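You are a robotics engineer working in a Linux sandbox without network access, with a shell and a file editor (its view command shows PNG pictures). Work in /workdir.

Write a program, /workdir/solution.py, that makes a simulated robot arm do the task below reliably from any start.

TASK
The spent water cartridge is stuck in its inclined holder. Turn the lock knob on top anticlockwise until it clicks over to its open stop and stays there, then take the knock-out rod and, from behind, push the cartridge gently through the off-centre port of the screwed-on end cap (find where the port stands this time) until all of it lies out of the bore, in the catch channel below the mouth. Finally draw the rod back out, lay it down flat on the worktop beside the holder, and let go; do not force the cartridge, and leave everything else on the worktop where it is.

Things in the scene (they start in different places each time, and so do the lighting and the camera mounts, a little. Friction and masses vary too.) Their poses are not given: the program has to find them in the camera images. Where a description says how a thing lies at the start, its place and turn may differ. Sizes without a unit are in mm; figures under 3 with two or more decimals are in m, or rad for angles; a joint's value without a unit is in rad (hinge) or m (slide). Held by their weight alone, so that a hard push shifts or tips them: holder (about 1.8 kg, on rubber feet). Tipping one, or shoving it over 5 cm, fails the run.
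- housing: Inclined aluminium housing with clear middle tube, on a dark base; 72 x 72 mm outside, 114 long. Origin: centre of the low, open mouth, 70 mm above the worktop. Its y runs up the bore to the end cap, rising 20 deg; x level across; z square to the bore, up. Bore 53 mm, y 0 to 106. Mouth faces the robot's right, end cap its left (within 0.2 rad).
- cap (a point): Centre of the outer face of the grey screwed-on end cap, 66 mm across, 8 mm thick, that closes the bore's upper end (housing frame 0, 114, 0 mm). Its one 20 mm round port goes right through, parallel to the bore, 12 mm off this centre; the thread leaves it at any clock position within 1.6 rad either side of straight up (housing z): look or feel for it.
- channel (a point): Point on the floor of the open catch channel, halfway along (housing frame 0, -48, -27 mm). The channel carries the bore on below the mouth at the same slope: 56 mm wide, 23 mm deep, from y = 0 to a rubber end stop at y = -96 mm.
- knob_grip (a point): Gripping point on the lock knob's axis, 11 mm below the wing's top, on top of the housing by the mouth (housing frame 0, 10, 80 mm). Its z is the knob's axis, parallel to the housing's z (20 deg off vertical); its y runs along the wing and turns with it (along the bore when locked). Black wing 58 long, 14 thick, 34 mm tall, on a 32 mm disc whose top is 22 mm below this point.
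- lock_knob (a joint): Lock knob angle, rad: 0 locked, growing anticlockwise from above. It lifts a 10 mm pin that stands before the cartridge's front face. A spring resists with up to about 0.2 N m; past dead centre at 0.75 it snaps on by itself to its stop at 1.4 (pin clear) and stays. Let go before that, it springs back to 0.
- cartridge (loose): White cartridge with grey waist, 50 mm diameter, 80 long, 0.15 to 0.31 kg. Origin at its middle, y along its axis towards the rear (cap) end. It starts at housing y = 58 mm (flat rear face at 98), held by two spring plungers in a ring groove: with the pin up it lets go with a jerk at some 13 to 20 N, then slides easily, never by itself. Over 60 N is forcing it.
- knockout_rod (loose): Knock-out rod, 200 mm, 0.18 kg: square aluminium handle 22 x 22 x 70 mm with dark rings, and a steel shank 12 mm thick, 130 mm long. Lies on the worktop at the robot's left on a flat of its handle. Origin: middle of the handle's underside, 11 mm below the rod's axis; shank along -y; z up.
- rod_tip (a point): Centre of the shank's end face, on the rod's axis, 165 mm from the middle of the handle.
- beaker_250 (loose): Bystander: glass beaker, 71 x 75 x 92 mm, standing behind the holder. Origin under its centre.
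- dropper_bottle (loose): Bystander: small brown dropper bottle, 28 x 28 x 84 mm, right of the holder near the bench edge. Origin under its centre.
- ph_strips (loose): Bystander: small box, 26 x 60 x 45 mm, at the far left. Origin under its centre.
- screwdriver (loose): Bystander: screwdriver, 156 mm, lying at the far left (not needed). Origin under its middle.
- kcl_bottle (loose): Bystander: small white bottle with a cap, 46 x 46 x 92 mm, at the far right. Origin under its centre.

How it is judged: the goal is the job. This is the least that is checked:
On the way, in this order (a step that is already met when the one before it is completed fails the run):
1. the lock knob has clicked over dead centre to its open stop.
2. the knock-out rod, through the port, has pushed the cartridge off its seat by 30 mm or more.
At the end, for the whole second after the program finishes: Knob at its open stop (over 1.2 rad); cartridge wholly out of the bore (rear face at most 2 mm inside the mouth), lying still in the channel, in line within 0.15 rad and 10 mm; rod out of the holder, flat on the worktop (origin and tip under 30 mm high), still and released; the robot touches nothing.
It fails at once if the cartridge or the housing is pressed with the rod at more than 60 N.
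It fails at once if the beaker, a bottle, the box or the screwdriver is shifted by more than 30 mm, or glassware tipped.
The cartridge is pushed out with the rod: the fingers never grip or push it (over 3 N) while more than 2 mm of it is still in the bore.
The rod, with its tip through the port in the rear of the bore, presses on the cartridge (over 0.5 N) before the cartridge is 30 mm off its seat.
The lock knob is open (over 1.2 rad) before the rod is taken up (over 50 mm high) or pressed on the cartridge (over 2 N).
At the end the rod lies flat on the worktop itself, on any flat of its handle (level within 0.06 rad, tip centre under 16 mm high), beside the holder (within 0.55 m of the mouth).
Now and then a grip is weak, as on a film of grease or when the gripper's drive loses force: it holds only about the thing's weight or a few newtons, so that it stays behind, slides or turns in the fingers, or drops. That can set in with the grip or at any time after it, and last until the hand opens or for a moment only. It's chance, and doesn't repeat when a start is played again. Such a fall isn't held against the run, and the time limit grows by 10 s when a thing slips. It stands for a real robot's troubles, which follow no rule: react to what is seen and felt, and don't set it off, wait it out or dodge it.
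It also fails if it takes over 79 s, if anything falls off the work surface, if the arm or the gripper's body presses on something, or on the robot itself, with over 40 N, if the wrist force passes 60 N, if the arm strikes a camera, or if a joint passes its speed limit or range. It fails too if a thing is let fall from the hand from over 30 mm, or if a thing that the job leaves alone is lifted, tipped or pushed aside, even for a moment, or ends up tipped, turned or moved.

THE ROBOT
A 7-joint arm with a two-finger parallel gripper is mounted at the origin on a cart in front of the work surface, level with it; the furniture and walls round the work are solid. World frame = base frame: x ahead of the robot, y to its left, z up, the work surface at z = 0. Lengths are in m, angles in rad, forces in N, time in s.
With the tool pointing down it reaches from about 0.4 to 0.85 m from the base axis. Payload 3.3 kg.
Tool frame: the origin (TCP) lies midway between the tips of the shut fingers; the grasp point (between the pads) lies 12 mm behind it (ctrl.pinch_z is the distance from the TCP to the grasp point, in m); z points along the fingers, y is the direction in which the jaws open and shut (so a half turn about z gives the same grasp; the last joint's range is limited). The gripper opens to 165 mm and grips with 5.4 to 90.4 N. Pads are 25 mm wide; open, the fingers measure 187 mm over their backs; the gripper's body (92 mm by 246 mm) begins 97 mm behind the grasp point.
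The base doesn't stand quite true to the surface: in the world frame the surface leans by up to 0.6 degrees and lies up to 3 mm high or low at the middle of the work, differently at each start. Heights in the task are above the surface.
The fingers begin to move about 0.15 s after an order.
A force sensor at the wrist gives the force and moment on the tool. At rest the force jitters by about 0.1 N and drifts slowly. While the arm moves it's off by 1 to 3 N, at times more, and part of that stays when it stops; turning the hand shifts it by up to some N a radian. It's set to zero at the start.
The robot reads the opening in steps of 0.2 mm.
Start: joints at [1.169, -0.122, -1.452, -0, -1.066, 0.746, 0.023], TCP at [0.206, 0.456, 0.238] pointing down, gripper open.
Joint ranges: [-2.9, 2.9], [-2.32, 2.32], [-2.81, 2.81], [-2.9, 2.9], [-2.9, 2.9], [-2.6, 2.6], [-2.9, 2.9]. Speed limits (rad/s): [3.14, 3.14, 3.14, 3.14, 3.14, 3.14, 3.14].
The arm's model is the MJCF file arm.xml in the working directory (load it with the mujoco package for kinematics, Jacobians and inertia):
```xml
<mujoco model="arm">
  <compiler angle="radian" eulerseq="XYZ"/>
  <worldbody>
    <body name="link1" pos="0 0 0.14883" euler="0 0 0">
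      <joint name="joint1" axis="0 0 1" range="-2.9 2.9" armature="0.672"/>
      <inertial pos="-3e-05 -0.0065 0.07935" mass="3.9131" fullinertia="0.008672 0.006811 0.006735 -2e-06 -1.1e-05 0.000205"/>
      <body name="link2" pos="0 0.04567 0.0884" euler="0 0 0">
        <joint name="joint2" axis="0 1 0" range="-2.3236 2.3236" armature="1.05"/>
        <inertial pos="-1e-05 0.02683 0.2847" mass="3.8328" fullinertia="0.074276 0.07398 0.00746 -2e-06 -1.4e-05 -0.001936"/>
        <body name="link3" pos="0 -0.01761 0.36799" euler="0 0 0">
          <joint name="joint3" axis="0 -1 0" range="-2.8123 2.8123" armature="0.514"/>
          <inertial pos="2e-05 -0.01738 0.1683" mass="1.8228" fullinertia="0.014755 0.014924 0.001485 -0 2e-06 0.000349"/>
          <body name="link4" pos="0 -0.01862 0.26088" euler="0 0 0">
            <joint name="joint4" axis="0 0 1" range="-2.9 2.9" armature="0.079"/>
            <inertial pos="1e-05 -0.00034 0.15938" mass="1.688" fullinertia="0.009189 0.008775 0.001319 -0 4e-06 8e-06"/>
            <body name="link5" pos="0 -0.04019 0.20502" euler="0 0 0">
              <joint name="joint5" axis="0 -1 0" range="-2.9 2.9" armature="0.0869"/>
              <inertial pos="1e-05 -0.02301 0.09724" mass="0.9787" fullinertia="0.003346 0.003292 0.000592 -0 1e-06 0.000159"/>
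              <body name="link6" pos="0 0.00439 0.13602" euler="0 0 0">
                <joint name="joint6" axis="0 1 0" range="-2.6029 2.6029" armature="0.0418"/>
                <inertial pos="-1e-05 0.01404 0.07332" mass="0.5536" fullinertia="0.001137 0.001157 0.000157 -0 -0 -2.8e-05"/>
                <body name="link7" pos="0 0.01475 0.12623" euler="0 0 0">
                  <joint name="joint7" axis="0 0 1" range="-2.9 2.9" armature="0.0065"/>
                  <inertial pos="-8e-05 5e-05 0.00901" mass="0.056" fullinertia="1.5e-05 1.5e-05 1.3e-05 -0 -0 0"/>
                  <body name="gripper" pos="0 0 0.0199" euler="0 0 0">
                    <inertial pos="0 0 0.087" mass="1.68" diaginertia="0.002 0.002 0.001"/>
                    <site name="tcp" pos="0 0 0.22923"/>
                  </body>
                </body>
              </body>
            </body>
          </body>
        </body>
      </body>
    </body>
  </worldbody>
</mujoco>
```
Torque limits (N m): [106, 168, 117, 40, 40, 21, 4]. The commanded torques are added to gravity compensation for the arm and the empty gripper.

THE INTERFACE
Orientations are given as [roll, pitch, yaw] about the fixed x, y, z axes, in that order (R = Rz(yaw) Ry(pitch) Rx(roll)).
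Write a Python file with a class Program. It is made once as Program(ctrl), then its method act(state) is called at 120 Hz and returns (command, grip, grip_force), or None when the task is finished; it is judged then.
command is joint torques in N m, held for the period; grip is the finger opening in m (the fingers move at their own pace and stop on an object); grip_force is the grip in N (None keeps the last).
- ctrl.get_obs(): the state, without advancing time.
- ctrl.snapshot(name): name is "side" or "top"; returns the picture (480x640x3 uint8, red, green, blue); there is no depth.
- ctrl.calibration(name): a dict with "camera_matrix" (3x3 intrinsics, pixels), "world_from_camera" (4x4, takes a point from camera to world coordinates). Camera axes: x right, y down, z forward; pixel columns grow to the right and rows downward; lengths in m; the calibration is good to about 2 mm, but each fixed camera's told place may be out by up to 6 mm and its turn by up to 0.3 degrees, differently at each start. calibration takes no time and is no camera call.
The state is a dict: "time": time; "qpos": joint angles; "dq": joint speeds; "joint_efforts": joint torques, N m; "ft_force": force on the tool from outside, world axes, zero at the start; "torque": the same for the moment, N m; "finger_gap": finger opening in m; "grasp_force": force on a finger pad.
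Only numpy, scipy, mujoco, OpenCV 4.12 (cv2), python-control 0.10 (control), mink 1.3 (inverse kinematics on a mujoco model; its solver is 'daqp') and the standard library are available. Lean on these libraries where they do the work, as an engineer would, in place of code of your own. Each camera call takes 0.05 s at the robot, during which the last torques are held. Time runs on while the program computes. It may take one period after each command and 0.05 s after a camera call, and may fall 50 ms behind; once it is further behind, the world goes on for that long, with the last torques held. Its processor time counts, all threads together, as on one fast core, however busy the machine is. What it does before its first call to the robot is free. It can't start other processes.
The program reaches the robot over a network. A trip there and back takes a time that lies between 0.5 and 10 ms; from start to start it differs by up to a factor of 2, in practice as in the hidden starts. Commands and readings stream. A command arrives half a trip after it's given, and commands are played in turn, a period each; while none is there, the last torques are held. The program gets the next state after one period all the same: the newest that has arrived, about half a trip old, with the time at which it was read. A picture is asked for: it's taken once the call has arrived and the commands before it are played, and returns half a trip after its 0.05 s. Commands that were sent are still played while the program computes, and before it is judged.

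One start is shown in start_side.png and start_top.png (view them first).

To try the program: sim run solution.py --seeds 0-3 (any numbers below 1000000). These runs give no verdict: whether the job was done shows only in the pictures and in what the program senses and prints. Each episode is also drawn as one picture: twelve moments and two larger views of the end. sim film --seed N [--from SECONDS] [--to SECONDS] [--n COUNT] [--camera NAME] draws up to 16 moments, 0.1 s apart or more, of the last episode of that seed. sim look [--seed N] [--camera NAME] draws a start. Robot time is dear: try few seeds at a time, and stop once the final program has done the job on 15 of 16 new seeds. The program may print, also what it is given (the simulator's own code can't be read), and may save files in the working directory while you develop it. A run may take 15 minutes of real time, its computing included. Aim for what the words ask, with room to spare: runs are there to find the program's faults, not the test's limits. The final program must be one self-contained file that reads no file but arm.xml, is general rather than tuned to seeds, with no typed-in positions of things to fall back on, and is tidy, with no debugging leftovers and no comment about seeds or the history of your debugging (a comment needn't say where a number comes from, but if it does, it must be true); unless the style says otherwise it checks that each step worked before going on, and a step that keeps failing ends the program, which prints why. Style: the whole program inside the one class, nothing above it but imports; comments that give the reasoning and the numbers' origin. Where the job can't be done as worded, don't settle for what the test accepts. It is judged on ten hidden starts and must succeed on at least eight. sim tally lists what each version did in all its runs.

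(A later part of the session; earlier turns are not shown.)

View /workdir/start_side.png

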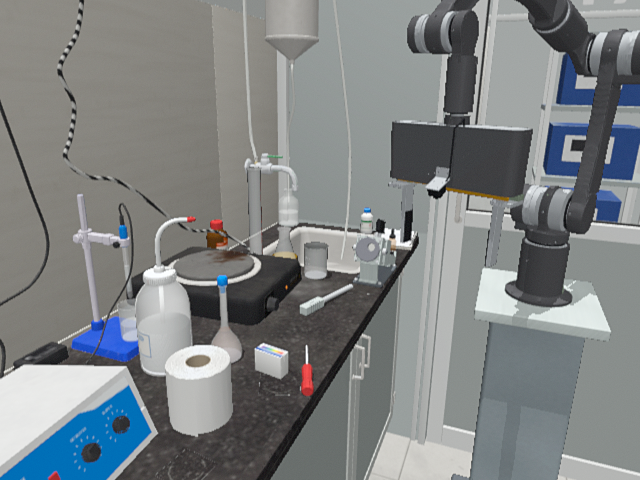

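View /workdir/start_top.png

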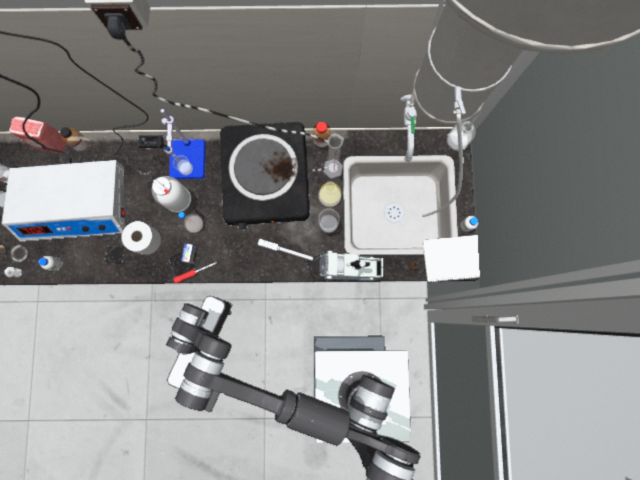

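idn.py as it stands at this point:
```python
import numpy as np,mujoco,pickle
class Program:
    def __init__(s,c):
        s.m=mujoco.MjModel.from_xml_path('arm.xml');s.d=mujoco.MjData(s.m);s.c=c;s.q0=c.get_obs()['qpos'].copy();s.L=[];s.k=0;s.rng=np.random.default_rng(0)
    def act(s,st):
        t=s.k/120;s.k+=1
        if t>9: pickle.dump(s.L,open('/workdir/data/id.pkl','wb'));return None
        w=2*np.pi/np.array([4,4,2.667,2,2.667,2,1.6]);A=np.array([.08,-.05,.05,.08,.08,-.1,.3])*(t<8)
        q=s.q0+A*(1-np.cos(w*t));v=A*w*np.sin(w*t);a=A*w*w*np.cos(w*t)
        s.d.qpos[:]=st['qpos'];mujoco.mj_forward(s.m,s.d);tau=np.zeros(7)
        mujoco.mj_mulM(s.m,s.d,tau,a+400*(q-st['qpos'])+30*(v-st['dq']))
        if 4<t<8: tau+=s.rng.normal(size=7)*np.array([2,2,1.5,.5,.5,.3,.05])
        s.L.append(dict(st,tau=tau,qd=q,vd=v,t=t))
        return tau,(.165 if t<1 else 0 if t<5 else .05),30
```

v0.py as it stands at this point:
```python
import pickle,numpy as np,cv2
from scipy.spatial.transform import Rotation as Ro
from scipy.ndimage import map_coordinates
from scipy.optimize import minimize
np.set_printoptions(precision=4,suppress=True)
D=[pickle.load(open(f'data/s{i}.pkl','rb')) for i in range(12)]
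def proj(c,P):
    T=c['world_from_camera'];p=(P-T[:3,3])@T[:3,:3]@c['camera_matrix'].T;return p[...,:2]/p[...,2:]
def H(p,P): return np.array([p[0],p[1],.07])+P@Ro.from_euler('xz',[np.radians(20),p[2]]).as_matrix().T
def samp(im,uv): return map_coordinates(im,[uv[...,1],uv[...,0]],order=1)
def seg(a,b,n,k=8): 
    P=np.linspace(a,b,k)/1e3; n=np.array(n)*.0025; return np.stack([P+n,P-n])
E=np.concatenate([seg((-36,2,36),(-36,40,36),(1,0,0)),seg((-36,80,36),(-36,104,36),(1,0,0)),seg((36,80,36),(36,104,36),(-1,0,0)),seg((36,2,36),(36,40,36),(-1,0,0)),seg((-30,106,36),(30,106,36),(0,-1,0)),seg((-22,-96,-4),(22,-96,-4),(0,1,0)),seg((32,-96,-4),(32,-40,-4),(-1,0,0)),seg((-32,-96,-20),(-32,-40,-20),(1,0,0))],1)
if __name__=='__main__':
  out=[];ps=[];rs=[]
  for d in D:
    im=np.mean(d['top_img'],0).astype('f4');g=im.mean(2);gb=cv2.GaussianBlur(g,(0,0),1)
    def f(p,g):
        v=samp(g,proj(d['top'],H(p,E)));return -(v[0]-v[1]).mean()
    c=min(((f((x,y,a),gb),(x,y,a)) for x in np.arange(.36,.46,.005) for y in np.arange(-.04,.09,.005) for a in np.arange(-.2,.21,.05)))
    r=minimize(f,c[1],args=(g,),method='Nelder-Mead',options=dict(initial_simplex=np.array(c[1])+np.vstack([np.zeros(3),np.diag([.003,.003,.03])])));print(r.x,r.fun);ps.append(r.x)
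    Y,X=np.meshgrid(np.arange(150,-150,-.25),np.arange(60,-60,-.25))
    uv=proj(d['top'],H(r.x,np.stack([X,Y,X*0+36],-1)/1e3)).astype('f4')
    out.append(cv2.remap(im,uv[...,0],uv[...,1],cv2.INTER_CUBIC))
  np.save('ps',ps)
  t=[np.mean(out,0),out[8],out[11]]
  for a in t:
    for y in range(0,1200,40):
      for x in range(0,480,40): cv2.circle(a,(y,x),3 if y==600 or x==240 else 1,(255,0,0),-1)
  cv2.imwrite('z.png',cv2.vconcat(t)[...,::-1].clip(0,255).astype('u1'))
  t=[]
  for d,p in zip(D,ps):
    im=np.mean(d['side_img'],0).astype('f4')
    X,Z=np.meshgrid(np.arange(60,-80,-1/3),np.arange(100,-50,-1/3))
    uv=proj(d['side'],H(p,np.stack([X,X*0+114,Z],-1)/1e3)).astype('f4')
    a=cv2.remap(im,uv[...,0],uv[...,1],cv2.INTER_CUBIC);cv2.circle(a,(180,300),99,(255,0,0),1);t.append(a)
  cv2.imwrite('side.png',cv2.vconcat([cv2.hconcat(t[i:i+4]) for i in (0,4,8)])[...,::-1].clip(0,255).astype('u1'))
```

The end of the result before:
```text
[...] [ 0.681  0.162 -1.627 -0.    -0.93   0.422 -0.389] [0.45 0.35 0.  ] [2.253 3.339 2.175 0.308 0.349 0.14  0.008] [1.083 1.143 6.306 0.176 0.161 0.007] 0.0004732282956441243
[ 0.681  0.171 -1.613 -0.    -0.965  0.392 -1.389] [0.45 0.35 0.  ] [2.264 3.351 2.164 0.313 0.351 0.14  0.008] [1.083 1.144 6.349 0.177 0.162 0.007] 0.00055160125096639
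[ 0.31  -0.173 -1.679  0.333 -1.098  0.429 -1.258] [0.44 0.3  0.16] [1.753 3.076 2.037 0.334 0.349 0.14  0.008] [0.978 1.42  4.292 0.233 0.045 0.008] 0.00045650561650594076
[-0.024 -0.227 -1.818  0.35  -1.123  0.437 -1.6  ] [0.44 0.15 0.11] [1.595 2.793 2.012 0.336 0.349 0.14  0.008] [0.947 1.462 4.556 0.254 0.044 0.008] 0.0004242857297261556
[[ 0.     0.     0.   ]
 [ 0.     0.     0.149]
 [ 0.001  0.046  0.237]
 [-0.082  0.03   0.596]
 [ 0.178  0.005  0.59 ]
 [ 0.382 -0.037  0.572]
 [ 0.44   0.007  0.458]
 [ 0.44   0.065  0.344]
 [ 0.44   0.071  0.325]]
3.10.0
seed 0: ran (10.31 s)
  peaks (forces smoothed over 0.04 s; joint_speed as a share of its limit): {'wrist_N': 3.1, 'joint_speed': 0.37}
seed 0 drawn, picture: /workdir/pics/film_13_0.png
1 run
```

```bash
cd /workdir; cat > plot.py <<'E'
import numpy as np,cv2
COL=[(0,0,220),(0,160,0),(220,0,0),(0,160,200),(200,0,200),(160,160,0),(0,0,0)]
def plot(rows,fn='z.png',W=1500,Hh=200,cols=1):
    out=[]
    for name,x,Y in rows:
        Y=np.asarray(Y,float).reshape(len(x),-1);im=np.full((Hh,W,3),255,'u1');lo,hi=Y.min(),Y.max()+1e-9
        fx=lambda v:50+(v-x.min())/np.ptp(x)*(W-60);fy=lambda v:Hh-15-(v-lo)/(hi-lo)*(Hh-25)
        def ticks(a,b,n):
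            s=10**np.floor(np.log10((b-a)/n));s*=next(k for k in(1,2,5,10) if (b-a)/(s*k)<=n);return np.arange(np.ceil(a/s),b/s)*s
        for v in ticks(lo,hi,7): cv2.line(im,(50,int(fy(v))),(W,int(fy(v))),(220,)*3);cv2.putText(im,'%.4g'%v,(0,int(fy(v))+4),0,.4,(0,0,0))
        for v in ticks(x.min(),x.max(),W//60): cv2.line(im,(int(fx(v)),0),(int(fx(v)),Hh),(220,)*3);cv2.putText(im,'%.4g'%v,(int(fx(v)),Hh-2),0,.4,(0,0,0))
        for i in range(Y.shape[1]): cv2.polylines(im,[np.c_[fx(x),fy(Y[:,i])].astype('i4')],False,COL[i%7])
        cv2.putText(im,name,(60,14),0,.5,(0,0,0));out.append(im)
    cv2.imwrite(fn,cv2.vconcat([cv2.hconcat(out[i:i+cols]) for i in range(0,len(out),cols)]))
E
cat > a.py <<'E'
import pickle,numpy as np,mujoco
from plot import plot
from scipy.ndimage import gaussian_filter1d as G
np.set_printoptions(precision=4,suppress=True,linewidth=150)
L=pickle.load(open('data/id.pkl','rb'));g=lambda k:np.array([l[k] for l in L]);t=g('t');q=g('qpos');v=g('dq');tau=g('tau')
print((g('time')-t)[[0,1,2,3,4,5,100,500,-1]]);print(q[-30:].std(0)*1e3,v[-30:].std(0))
m=mujoco.MjModel.from_xml_path('arm.xml');m.opt.gravity[:]=0;d=mujoco.MjData(m);a=np.gradient(v,axis=0)*120;I=[]
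for i in range(len(t)): d.qpos=q[i];d.qvel=v[i];d.qacc=a[i];mujoco.mj_inverse(m,d);I.append(d.qfrc_inverse.copy())
I=np.array(I);r=G(np.roll(tau,2,0)-I,4,axis=0)
for j in range(7):
    k=(abs(v[:,j])>.02)&(t>.2)
    X=np.c_[np.array([np.roll(tau[:,j],s) for s in range(7)]).T,-np.sign(v[:,j]),-v[:,j],t*0-1]
    print(j,np.linalg.lstsq(X[k],I[k,j])[0])
plot([('fr%d'%j,v[:,j],r[:,j]) for j in range(7)]+[('err',t,g('qd')-q),('F',t,g('ft_force')),('T',t,g('torque')),('gap',t,g('finger_gap')),('gf',t,g('grasp_force'))],W=600,Hh=280,cols=3)
E
python a.py
```

View /workdir/z.png

View /workdir/pics/film_13_0.png

```text
[ 0. -0.  0.  0. -0.  0. -0.  0.  0.]
[0.0082 0.002  0.0022 0.0035 0.002  0.0021 0.002 ] [0.002  0.0021 0.0016 0.0016 0.0015 0.0017 0.0015]
0 [ 0.9334  0.6855 -0.4027 -0.1944 -0.0916 -0.0032 -0.0303  1.6179  1.3586 -0.0118]
1 [ 1.0016  0.2628 -0.8332  0.3751  0.3238  0.0395 -0.0538  4.5559  3.9533  0.0115]
2 [ 0.8666  0.1184 -0.4543  0.3818 -0.0294  0.0395 -0.1154  3.2062  1.5003 -0.0244]
3 [ 0.5424  0.7743 -0.178  -0.0492 -0.1004 -0.0975 -0.0528  0.5563 -0.0034 -0.0028]
4 [ 0.6082  0.2769 -0.1711  0.3367 -0.139  -0.0294 -0.0006  0.7953  0.5905  0.0031]
5 [ 0.5735  0.3328 -0.1938  0.2555 -0.1313 -0.0312 -0.0251  0.3781  0.5113  0.0007]
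6 [ 0.2865  0.3149 -0.0462 -0.0188 -0.0101 -0.0055 -0.0059  0.0213  0.144  -0.0002]
```

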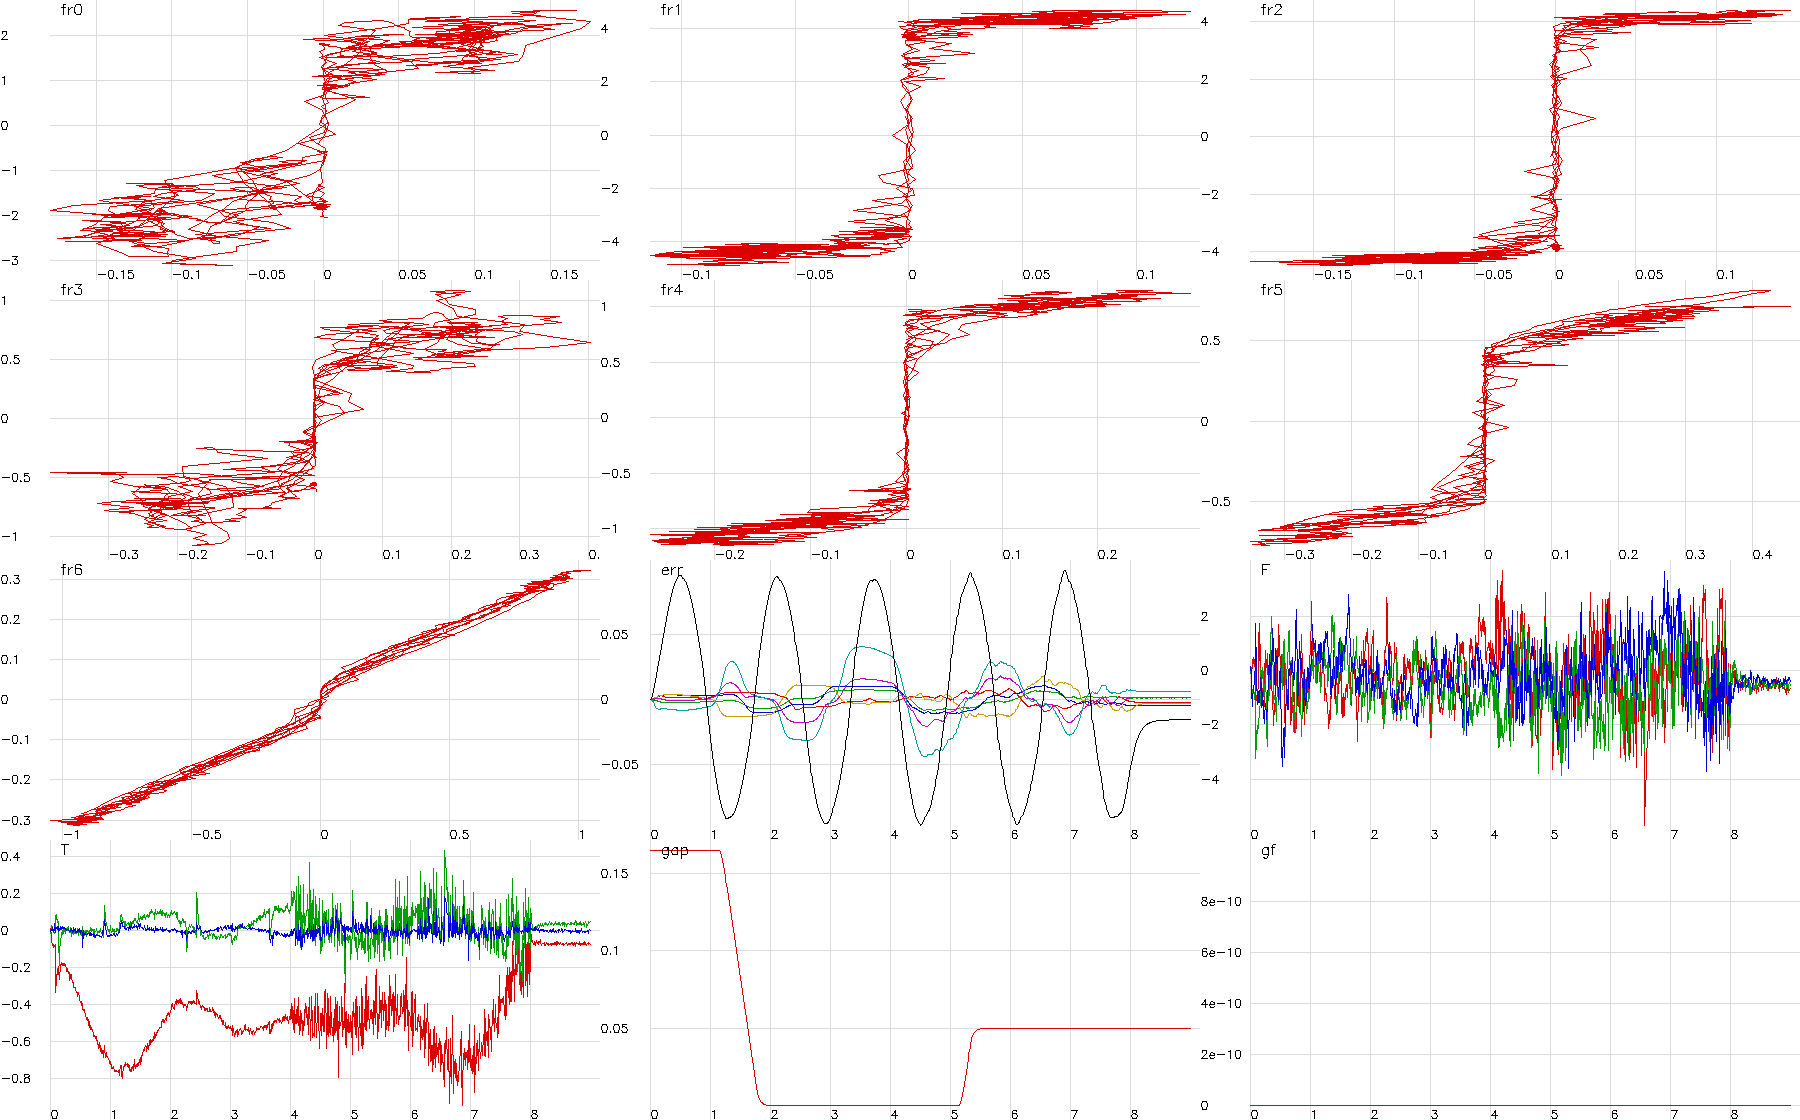

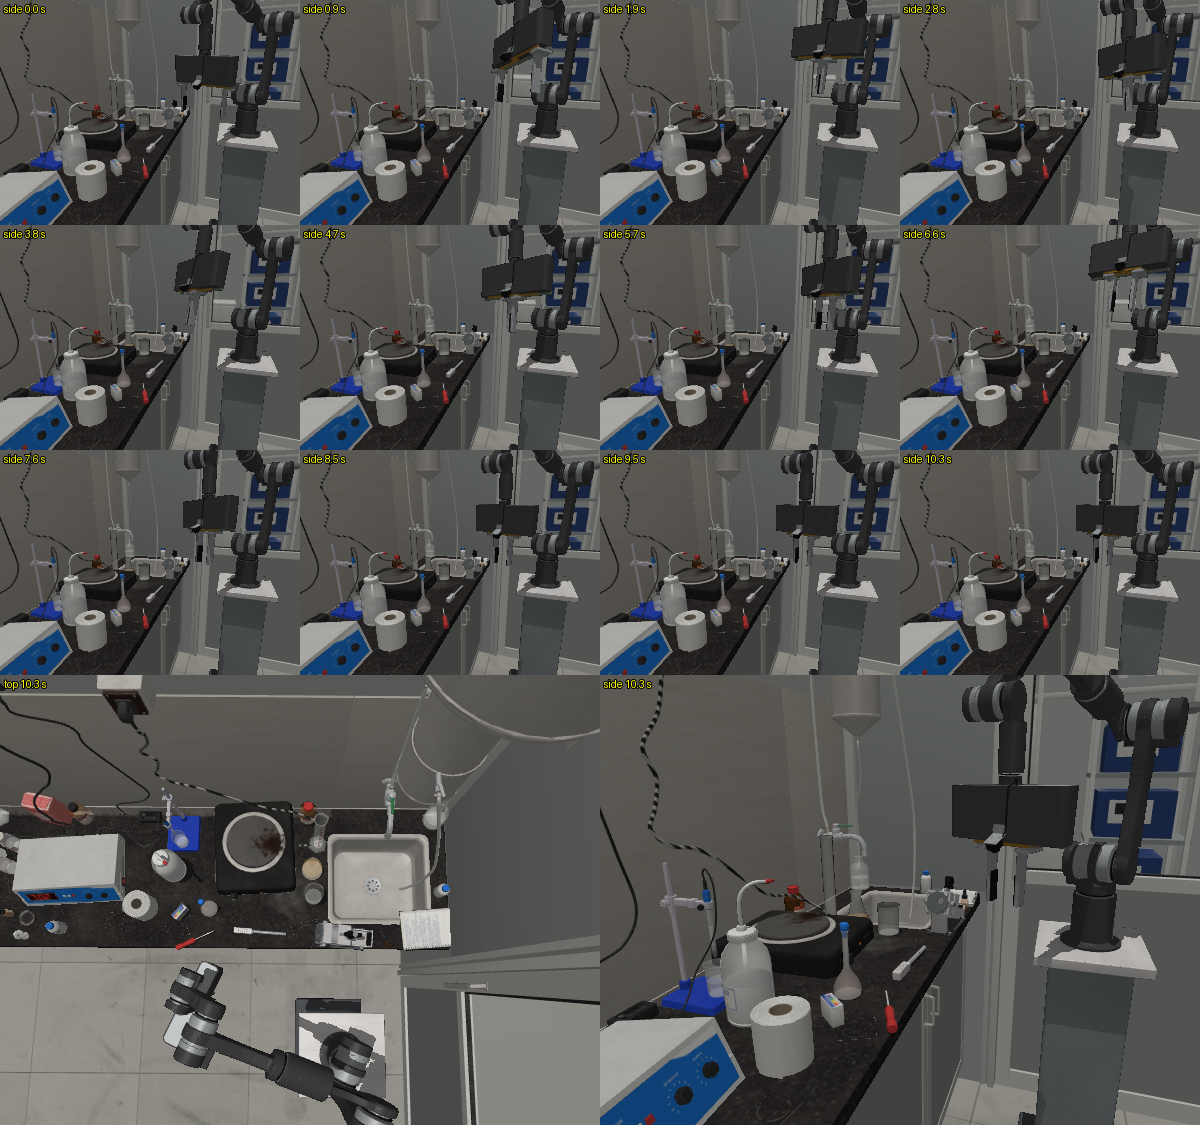

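```bash
cd /workdir; cat > vis.part <<'E'
    # ------------------------------------------------------------------ seeing

    def look(self, *cameras):
        """Take pictures. The weakest colour channel is kept: metal stays bright, coloured things go dark."""
        for name in cameras:
            self.image[name] = self.ctrl.snapshot(name).min(axis=2).astype(np.float32)

    def sample(self, camera, points, blur=0.0):
        """Brightness at world points (any leading shape) in the camera's last picture."""
        pose, image = self.camera[camera]["world_from_camera"], self.image[camera]
        if blur:
            image = cv2.GaussianBlur(image, (0, 0), blur)
        rays = (points.reshape(-1, 3) - pose[:3, 3] - self.camera_shift[camera]) @ (
            pose[:3, :3] @ self.camera[camera]["camera_matrix"].T)
        values = map_coordinates(image, [rays[:, 1] / rays[:, 2], rays[:, 0] / rays[:, 2]], order=1, mode="nearest")
        return values.reshape(points.shape[:-1])

    @staticmethod
    def outline(edges):
        """Edges (start, end, direction of the bright side, count; mm) as points and directions in m."""
        points = np.vstack([np.linspace(a, b, n) for a, b, _, n in edges]) / 1000
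        return points, np.vstack([np.tile(side, (n, 1)) for _, _, side, n in edges])

    def contrast(self, camera, outline, origin, rotation, reach=0.0025, blur=0.0):
        """Step in brightness across each point of an outline, for one origin or an array of them."""
        points, bright = outline
        pairs = np.stack([points + reach * bright, points - reach * bright]) @ rotation.T
        values = self.sample(camera, origin[..., None, None, :] + pairs, blur)
        return values[..., 0, :] - values[..., 1, :]

    @staticmethod
    def agreement(contrast):
        """Roughly the share of an outline that is seen; it saturates so that no one strong edge can win."""
        return np.tanh(contrast / 25).mean(axis=-1)

    @staticmethod
    def climb(score, start, steps):
        """Local maximum of score near start."""
        simplex = np.vstack([np.zeros(len(steps)), np.eye(len(steps))])
        best = minimize(lambda u: -score(start + u * steps), simplex[0], method="Nelder-Mead",
                        options=dict(initial_simplex=simplex, xatol=0.02, fatol=0.02))
        return start + best.x * steps

    def find_from_above(self, outline, height, yaws):
        """Search the worktop within reach for an outline; returns origin, yaw and agreement."""
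        def seen(pose):
            return self.contrast("top", outline, np.r_[pose[:2], height], self.frame(pose[2]))

        grid = np.mgrid[0.33:0.70:0.006, -0.25:0.60:0.006].reshape(2, -1).T
        grid = np.c_[grid, np.full(len(grid), height)]
        sparse = tuple(part[::3] for part in outline)
        # A lone edge point is cheap to try, and rules out the plain parts of the picture.
        probe = tuple(part[::len(part) // 4] for part in outline)
        guesses = []
        for yaw in yaws:
            rough = self.agreement(self.contrast("top", probe, grid, self.frame(yaw), 0.005, 1.0))
            places = grid[np.argsort(-rough)[:600]]
            scores = self.agreement(self.contrast("top", sparse, places, self.frame(yaw), 0.005, 1.0))
            guesses.append((scores.max(), *places[scores.argmax(), :2], yaw))
        fits = [self.climb(lambda pose: np.arcsinh(seen(pose) / 25).mean(), np.array(guess[1:]), [0.003, 0.003, 0.03])
                for guess in sorted(guesses)[-4:]]
        pose = max(fits, key=lambda pose: self.agreement(seen(pose)))
        return np.r_[pose[:2], height], pose[2], self.agreement(seen(pose))

    def find_holder(self):
        """Set the housing frame from the top picture."""
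        # The housing's size and the stop's face are given; the rest was measured in top pictures.
        edges = [((-30, 106, 36), (30, 106, 36), (0, -1, 0), 12),       # rear block against the cap
                 ((-22, -96, -27), (22, -96, -27), (0, 1, 0), 9),       # channel floor against the rubber
                 ((-22, -101, -4), (22, -101, -4), (0, -1, 0), 9),      # end plate against the rubber
                 ((-26, -109, -4), (26, -109, -4), (0, 1, 0), 12)]      # end plate against the worktop
        for s in (-1, 1):
            edges += [((36 * s, 3, 36), (36 * s, 47, 36), (-s, 0, 0), 12),      # front block
                      ((36 * s, 79, 36), (36 * s, 90, 36), (-s, 0, 0), 9),      # rear block, short of the plunger
                      ((31 * s, -104, -4), (31 * s, -25, -4), (-s, 0, 0), 18)]  # channel wall
        tilted = tuple(part @ self.frame(0, self.SLOPE).T for part in self.outline(edges))
        self.mouth, self.yaw, seen = self.find_from_above(tilted, self.MOUTH_HEIGHT, np.linspace(-0.24, 0.24, 9))
        self.axes = self.frame(self.yaw, self.SLOPE)
        return seen

    def find_port(self):
        """Set the port's centre (housing frame) from the side picture, relative to the cap's own rim."""
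        clock = np.linspace(-np.pi, np.pi, 48, endpoint=False)
        ring = np.c_[np.sin(clock), 0 * clock, np.cos(clock)]
        rim = (0.033 * ring - [0, 0.004, 0], ring)      # seen a little askew, so taken at half its thickness
        face = np.vstack([0.025 * ring, 0.029 * ring]) @ self.axes.T

        def cap_score(centre):      # an even grey disc, darker than the block round it
            unevenness = self.sample("side", centre[..., None, :] + face).std(axis=-1)
            return self.agreement(self.contrast("side", rim, centre, self.axes)) - unevenness / 25

        # The two cameras' stated errors can add up to nearly 30 mm.
        shifts = np.mgrid[-0.03:0.03:0.001, 0:1, -0.03:0.03:0.001].reshape(3, -1).T
        centres = self.housing(self.CAP + shifts)
        centre = centres[cap_score(centres).argmax()]
        grey = np.median(self.sample("side", centre + face))

        # The port shows the pale cartridge and its own dark wall: either differs from the cap's grey.
        clock = np.linspace(-1.7, 1.7, 137)
        ports = self.PORT_OFFSET * np.c_[np.sin(clock), 0 * clock, np.cos(clock)]
        disc = np.vstack([radius * ring for radius in (0.004, 0.007, 0.009, 0.0105)])
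        differs = np.tanh(abs(self.sample("side", centre + (ports[:, None] + disc) @ self.axes.T) - grey) / 12)
        scores = differs.mean(axis=1)
        self.port, self.cap_seen = self.CAP + ports[scores.argmax()], centre
        return cap_score(centre), np.ptp(scores), clock[scores.argmax()]

    def rod_outline(self):
        edges = [((-8, 35, 5), (8, 35, 5), (0, -1, 0), 6), ((-3, -165, 0), (3, -165, 0), (0, 1, 0), 6)]
        for s in (-1, 1):
            edges += [((11 * s, -31, 8), (11 * s, 31, 8), (-s, 0, 0), 12),
                      ((6 * s, -160, 0), (6 * s, -42, 0), (-s, 0, 0), 21)]
        return self.outline(edges)
E
cat > v1.py <<'E'
from v0 import *
import time
exec('''class P:
    SLOPE=np.radians(20);MOUTH_HEIGHT=.07;CAP=np.array([0,.114,0]);PORT_OFFSET=.012
    def frame(s,y,t=0,u=0): return Ro.from_euler('ZXZ',[y,t,u]).as_matrix()
    def housing(s,p): return s.mouth+p@s.axes.T
'''+open('vis.part').read())
T=[]
for d in D:
    p=P();p.camera=d;p.camera_shift=dict(top=0,side=0);p.image={n:d[n+'_img'][0].min(2).astype('f4') for n in('top','side')}
    t=time.process_time();s=p.find_holder();t1=time.process_time();r=p.find_port();t2=time.process_time();rod=p.find_from_above(p.rod_outline(),.011,np.arange(-np.pi,np.pi,.08));t3=time.process_time()
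    print(p.mouth,np.array([p.yaw,s,*r]),rod[0],np.array(rod[1:]),np.array([t1-t,t2-t1,t3-t2]).round(2))
    X,Z=np.meshgrid(np.arange(50,-50,-1/3),np.arange(50,-50,-1/3))
    uv=proj(d['side'],p.cap_seen+np.stack([X,X*0,Z],-1)/1e3@p.axes.T).astype('f4')
    a=cv2.remap(d['side_img'][0],uv[...,0],uv[...,1],cv2.INTER_CUBIC);cv2.circle(a,(150,150),99,(255,0,0),1);cv2.circle(a,(int(150-p.port[0]*3e3),int(150-p.port[2]*3e3)),30,(255,0,0),1);T.append(a)
cv2.imwrite('side.png',cv2.vconcat([cv2.hconcat(T[i:i+4]) for i in (0,4,8)])[...,::-1])
T=[]
for d in D:
    Y,X=np.meshgrid(np.arange(.8,-.1,-.002),np.arange(.8,.3,-.002));uv=proj(d['top'],np.stack([X,Y,X*0],-1)).astype('f4')
    a=cv2.remap(d['top_img'][0],uv[...,0],uv[...,1],cv2.INTER_CUBIC);a[::50,::3]=a[::3,::50]=(0,255,0);T.append(a)
cv2.imwrite('top.png',cv2.vconcat([cv2.hconcat(T[i:i+4]) for i in (0,4,8)])[...,::-1])
E
OMP_NUM_THREADS=1 python v1.py
```

View /workdir/side.png

View /workdir/top.png

```text
[ 0.4334 -0.0162  0.07  ] [-0.0626  0.9428  0.7522  0.7795 -1.    ] [0.4593 0.3762 0.011 ] [-0.0749  0.999 ] [0.25 0.13 1.39]
[0.4292 0.0411 0.07  ] [-0.1133  0.9381  0.7376  0.7978 -0.7   ] [0.5296 0.3269 0.011 ] [-0.3946  0.9982] [0.21 0.11 1.58]
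[0.4457 0.0306 0.07  ] [-0.1707  0.8373  0.5492  0.696   1.025 ] [0.465  0.3482 0.011 ] [0.3742 0.999 ] [0.21 0.12 1.58]
[ 0.4333 -0.0078  0.07  ] [0.0475 0.79   0.4299 0.663  0.525 ] [0.4183 0.4487 0.011 ] [0.0084 0.9986] [0.22 0.12 1.64]
[ 0.4272 -0.0119  0.07  ] [ 0.0548  0.938   0.7981  0.8263 -0.775 ] [0.5065 0.3675 0.011 ] [-0.0794  0.9989] [0.18 0.09 1.47]
[0.4286 0.0187 0.07  ] [ 0.0565  0.9646  0.7482  0.8552 -1.3   ] [0.5231 0.3163 0.011 ] [-0.5103  0.9994] [0.18 0.11 1.46]
[0.4422 0.0453 0.07  ] [-0.0532  0.9209  0.8027  0.7564 -0.025 ] [0.4892 0.3468 0.011 ] [-0.2547  0.9989] [0.24 0.1  1.46]
[0.4419 0.0414 0.07  ] [-0.088   0.9401  0.6141  0.7787 -0.225 ] [0.5313 0.372  0.011 ] [-0.0426  0.9983] [0.22 0.13 1.6 ]
[0.4326 0.0279 0.07  ] [-0.192   0.9097  0.6016  0.5601 -1.325 ] [0.4548 0.3213 0.011 ] [0.0936 0.9995] [0.22 0.11 1.59]
[0.4479 0.0308 0.07  ] [-0.0707  0.9232  0.6203  0.8077  1.325 ] [0.5357 0.4553 0.011 ] [-0.2866  0.9993] [0.21 0.13 1.61]
[ 0.4323 -0.0009  0.07  ] [ 0.0434  0.9474  0.8064  0.856  -0.85  ] [0.4673 0.4172 0.011 ] [-0.0749  0.9961] [0.23 0.12 1.38]
[0.4265 0.0226 0.07  ] [-0.176   0.7411  0.6507  0.6968 -0.825 ] [0.4769 0.4323 0.011 ] [-0.2772  0.9978] [0.19 0.1  1.57]
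```

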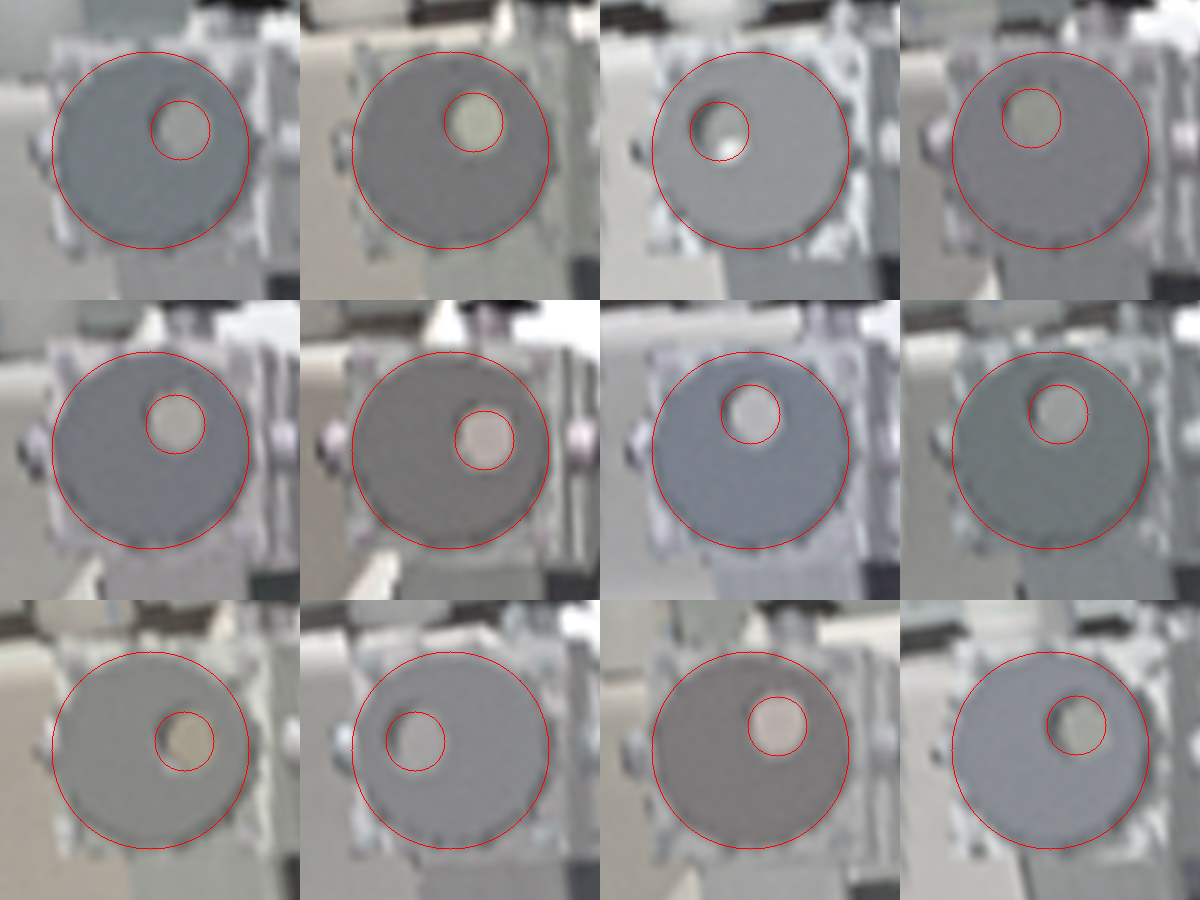

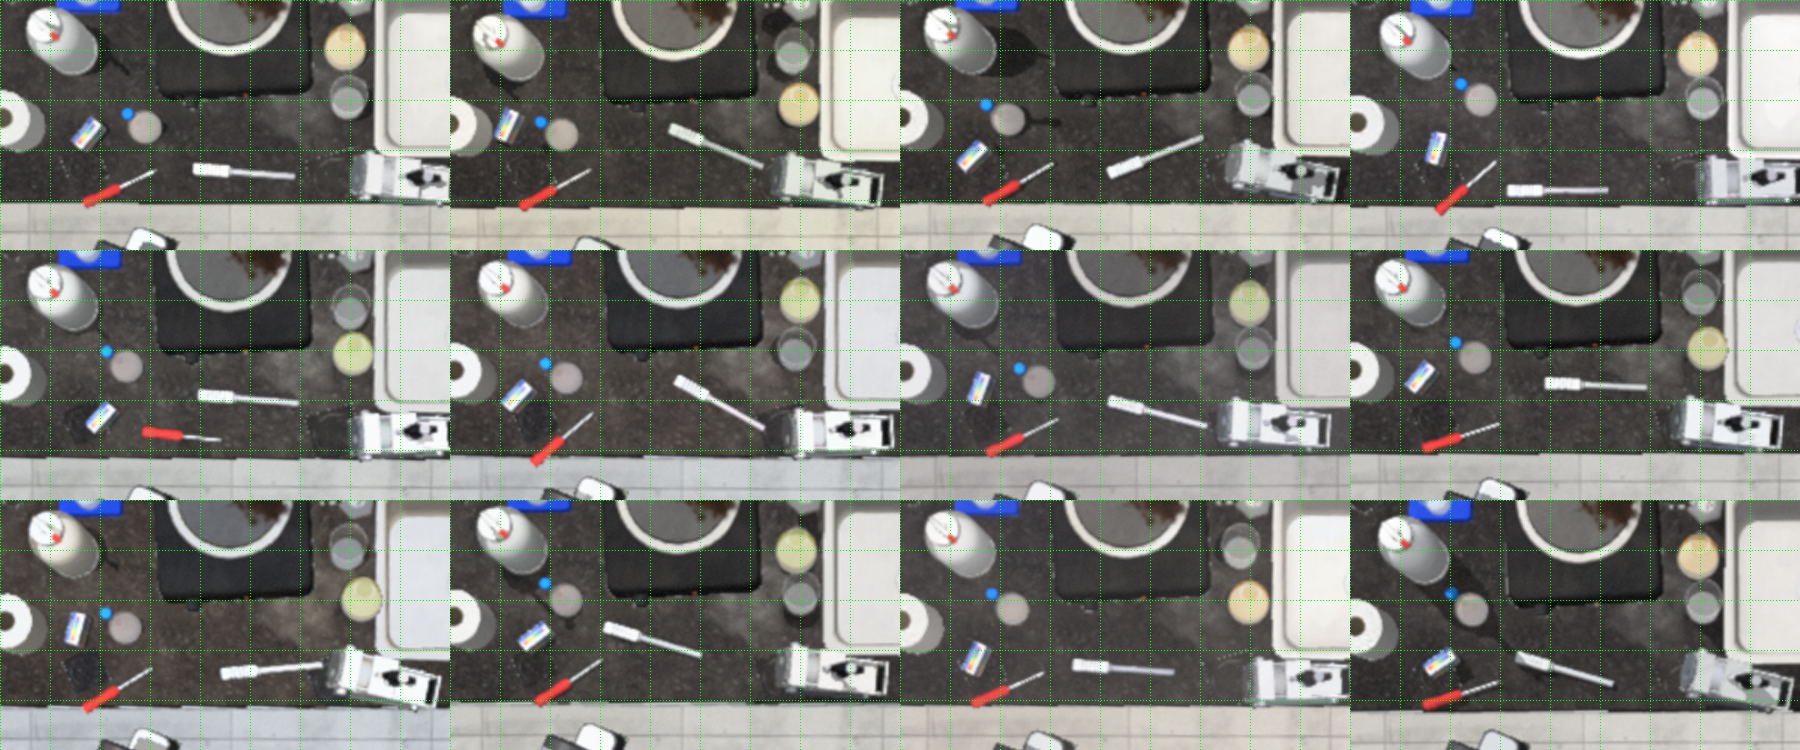

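```bash
cd /workdir; cat > tune.py <<'E'
import numpy as np,mujoco,itertools
np.set_printoptions(precision=2,suppress=True,linewidth=150)
FC=np.array([1.7,4,3.1,.55,.85,.48,.04]);FV=np.array([3,3,2,.8,.9,.7,.28])
def run(kp,kd,ki,lam,ff,delay,fs):
    m=mujoco.MjModel.from_xml_path('arm.xml');m.opt.gravity[:]=0;m.opt.timestep=1/960;m.dof_frictionloss[:]=FC*fs;m.dof_damping[:]=FV;m.dof_solimp[:,:2]=.99;m.dof_solref[:,0]=.005
    d=mujoco.MjData(m);q0=np.array([0.309,-0.169,-1.674,0.333,-1.111,0.417,1.884]);d.qpos=q0;mujoco.mj_forward(m,d);e2=mujoco.MjData(m)
    I=np.zeros(7);Q=[np.zeros(7)]*delay;E=[];V=[];rng=np.random.default_rng(0);u=np.zeros(7)
    for amp in(.4,.03,.01):
        dq=rng.normal(size=7)*amp
        for k in range(200):
            s=min(k/144,1);q=q0+dq*(10*s**3-15*s**4+6*s**5);v=dq*30*s*s*(1-s)**2/1.2;a=dq*60*s*(1-s)*(1-2*s)/1.44
            e=q-d.qpos;I+=ki*e/120;t=np.zeros(7);mujoco.mj_mulM(m,d,t,a+kp*e+kd*(v-d.qvel-rng.normal(size=7)*.002)+I)
            t+=ff*FC*np.tanh((v+lam*e)/.01)+FV*v
            for _ in range(8): Q.append(t);d.qfrc_applied=Q.pop(0);mujoco.mj_step(m,d)
            e2.qpos=q+v/120;mujoco.mj_kinematics(m,e2);E.append(np.linalg.norm(e2.site_xpos-d.site_xpos)*1e3);V.append(abs(d.qvel).max())
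        q0=q
    E=np.reshape(E,(3,-1));return np.r_[E.max(1),E[:,170].max(),max(V[-20:])]
for p in [(900,45,5000,0,.9),(900,45,5000,4,.9),(900,45,5000,8,.9),(1200,50,8000,4,.9),(700,40,4000,4,.9),(700,40,4000,8,.8)]:
    print(p,*[run(*p,dl,fs) for dl,fs in((8,1),(14,.7),(14,1.4),(19,1))])
E
python tune.py; python -c "
import cv2
a=cv2.imread('start_side.png');b=cv2.imread('start_top.png')
cv2.imwrite('z.png',cv2.resize(cv2.hconcat([a[110:280,380:540],b[270:440,130:290]]),None,fx=5,fy=5,interpolation=cv2.INTER_CUBIC))"
```

View /workdir/z.png

```text
(900, 45, 5000, 0, 0.9) [0.56 0.72 1.32 0.39 0.  ] [0.46 0.53 0.88 0.39 0.  ] [1.28 1.37 1.78 0.36 0.  ] [0.79 1.04 1.38 0.33 0.  ]
(900, 45, 5000, 4, 0.9) [0.53 0.63 1.2  0.33 0.  ] [0.45 0.46 0.79 0.31 0.  ] [1.25 1.27 1.67 0.35 0.  ] [0.76 0.98 1.17 0.29 0.  ]
(900, 45, 5000, 8, 0.9) [0.51 0.59 1.1  0.27 0.  ] [0.45 0.41 0.66 0.27 0.  ] [1.23 1.22 1.57 0.29 0.  ] [0.74 0.95 0.89 0.26 0.  ]
(1200, 50, 8000, 4, 0.9) [0.44 0.51 0.85 0.15 0.  ] [0.45 0.39 0.56 0.14 0.  ] [1.03 0.89 1.27 0.15 0.  ] [     38.9     1714.31    1687.06    1156.21 9278935.71]
(700, 40, 4000, 4, 0.9) [0.62 0.79 1.39 0.44 0.  ] [0.49 0.54 0.9  0.44 0.  ] [1.49 1.62 1.93 0.51 0.  ] [0.86 0.99 1.43 0.45 0.  ]
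(700, 40, 4000, 8, 0.8) [0.74 0.87 1.35 0.32 0.  ] [0.43 0.47 0.85 0.31 0.  ] [1.67 1.73 1.91 0.38 0.  ] [1.   1.07 1.38 0.36 0.  ]
WARNING: Nan, Inf or huge value in QACC at DOF 3. The simulation is unstable. Time = 2.7979.
```

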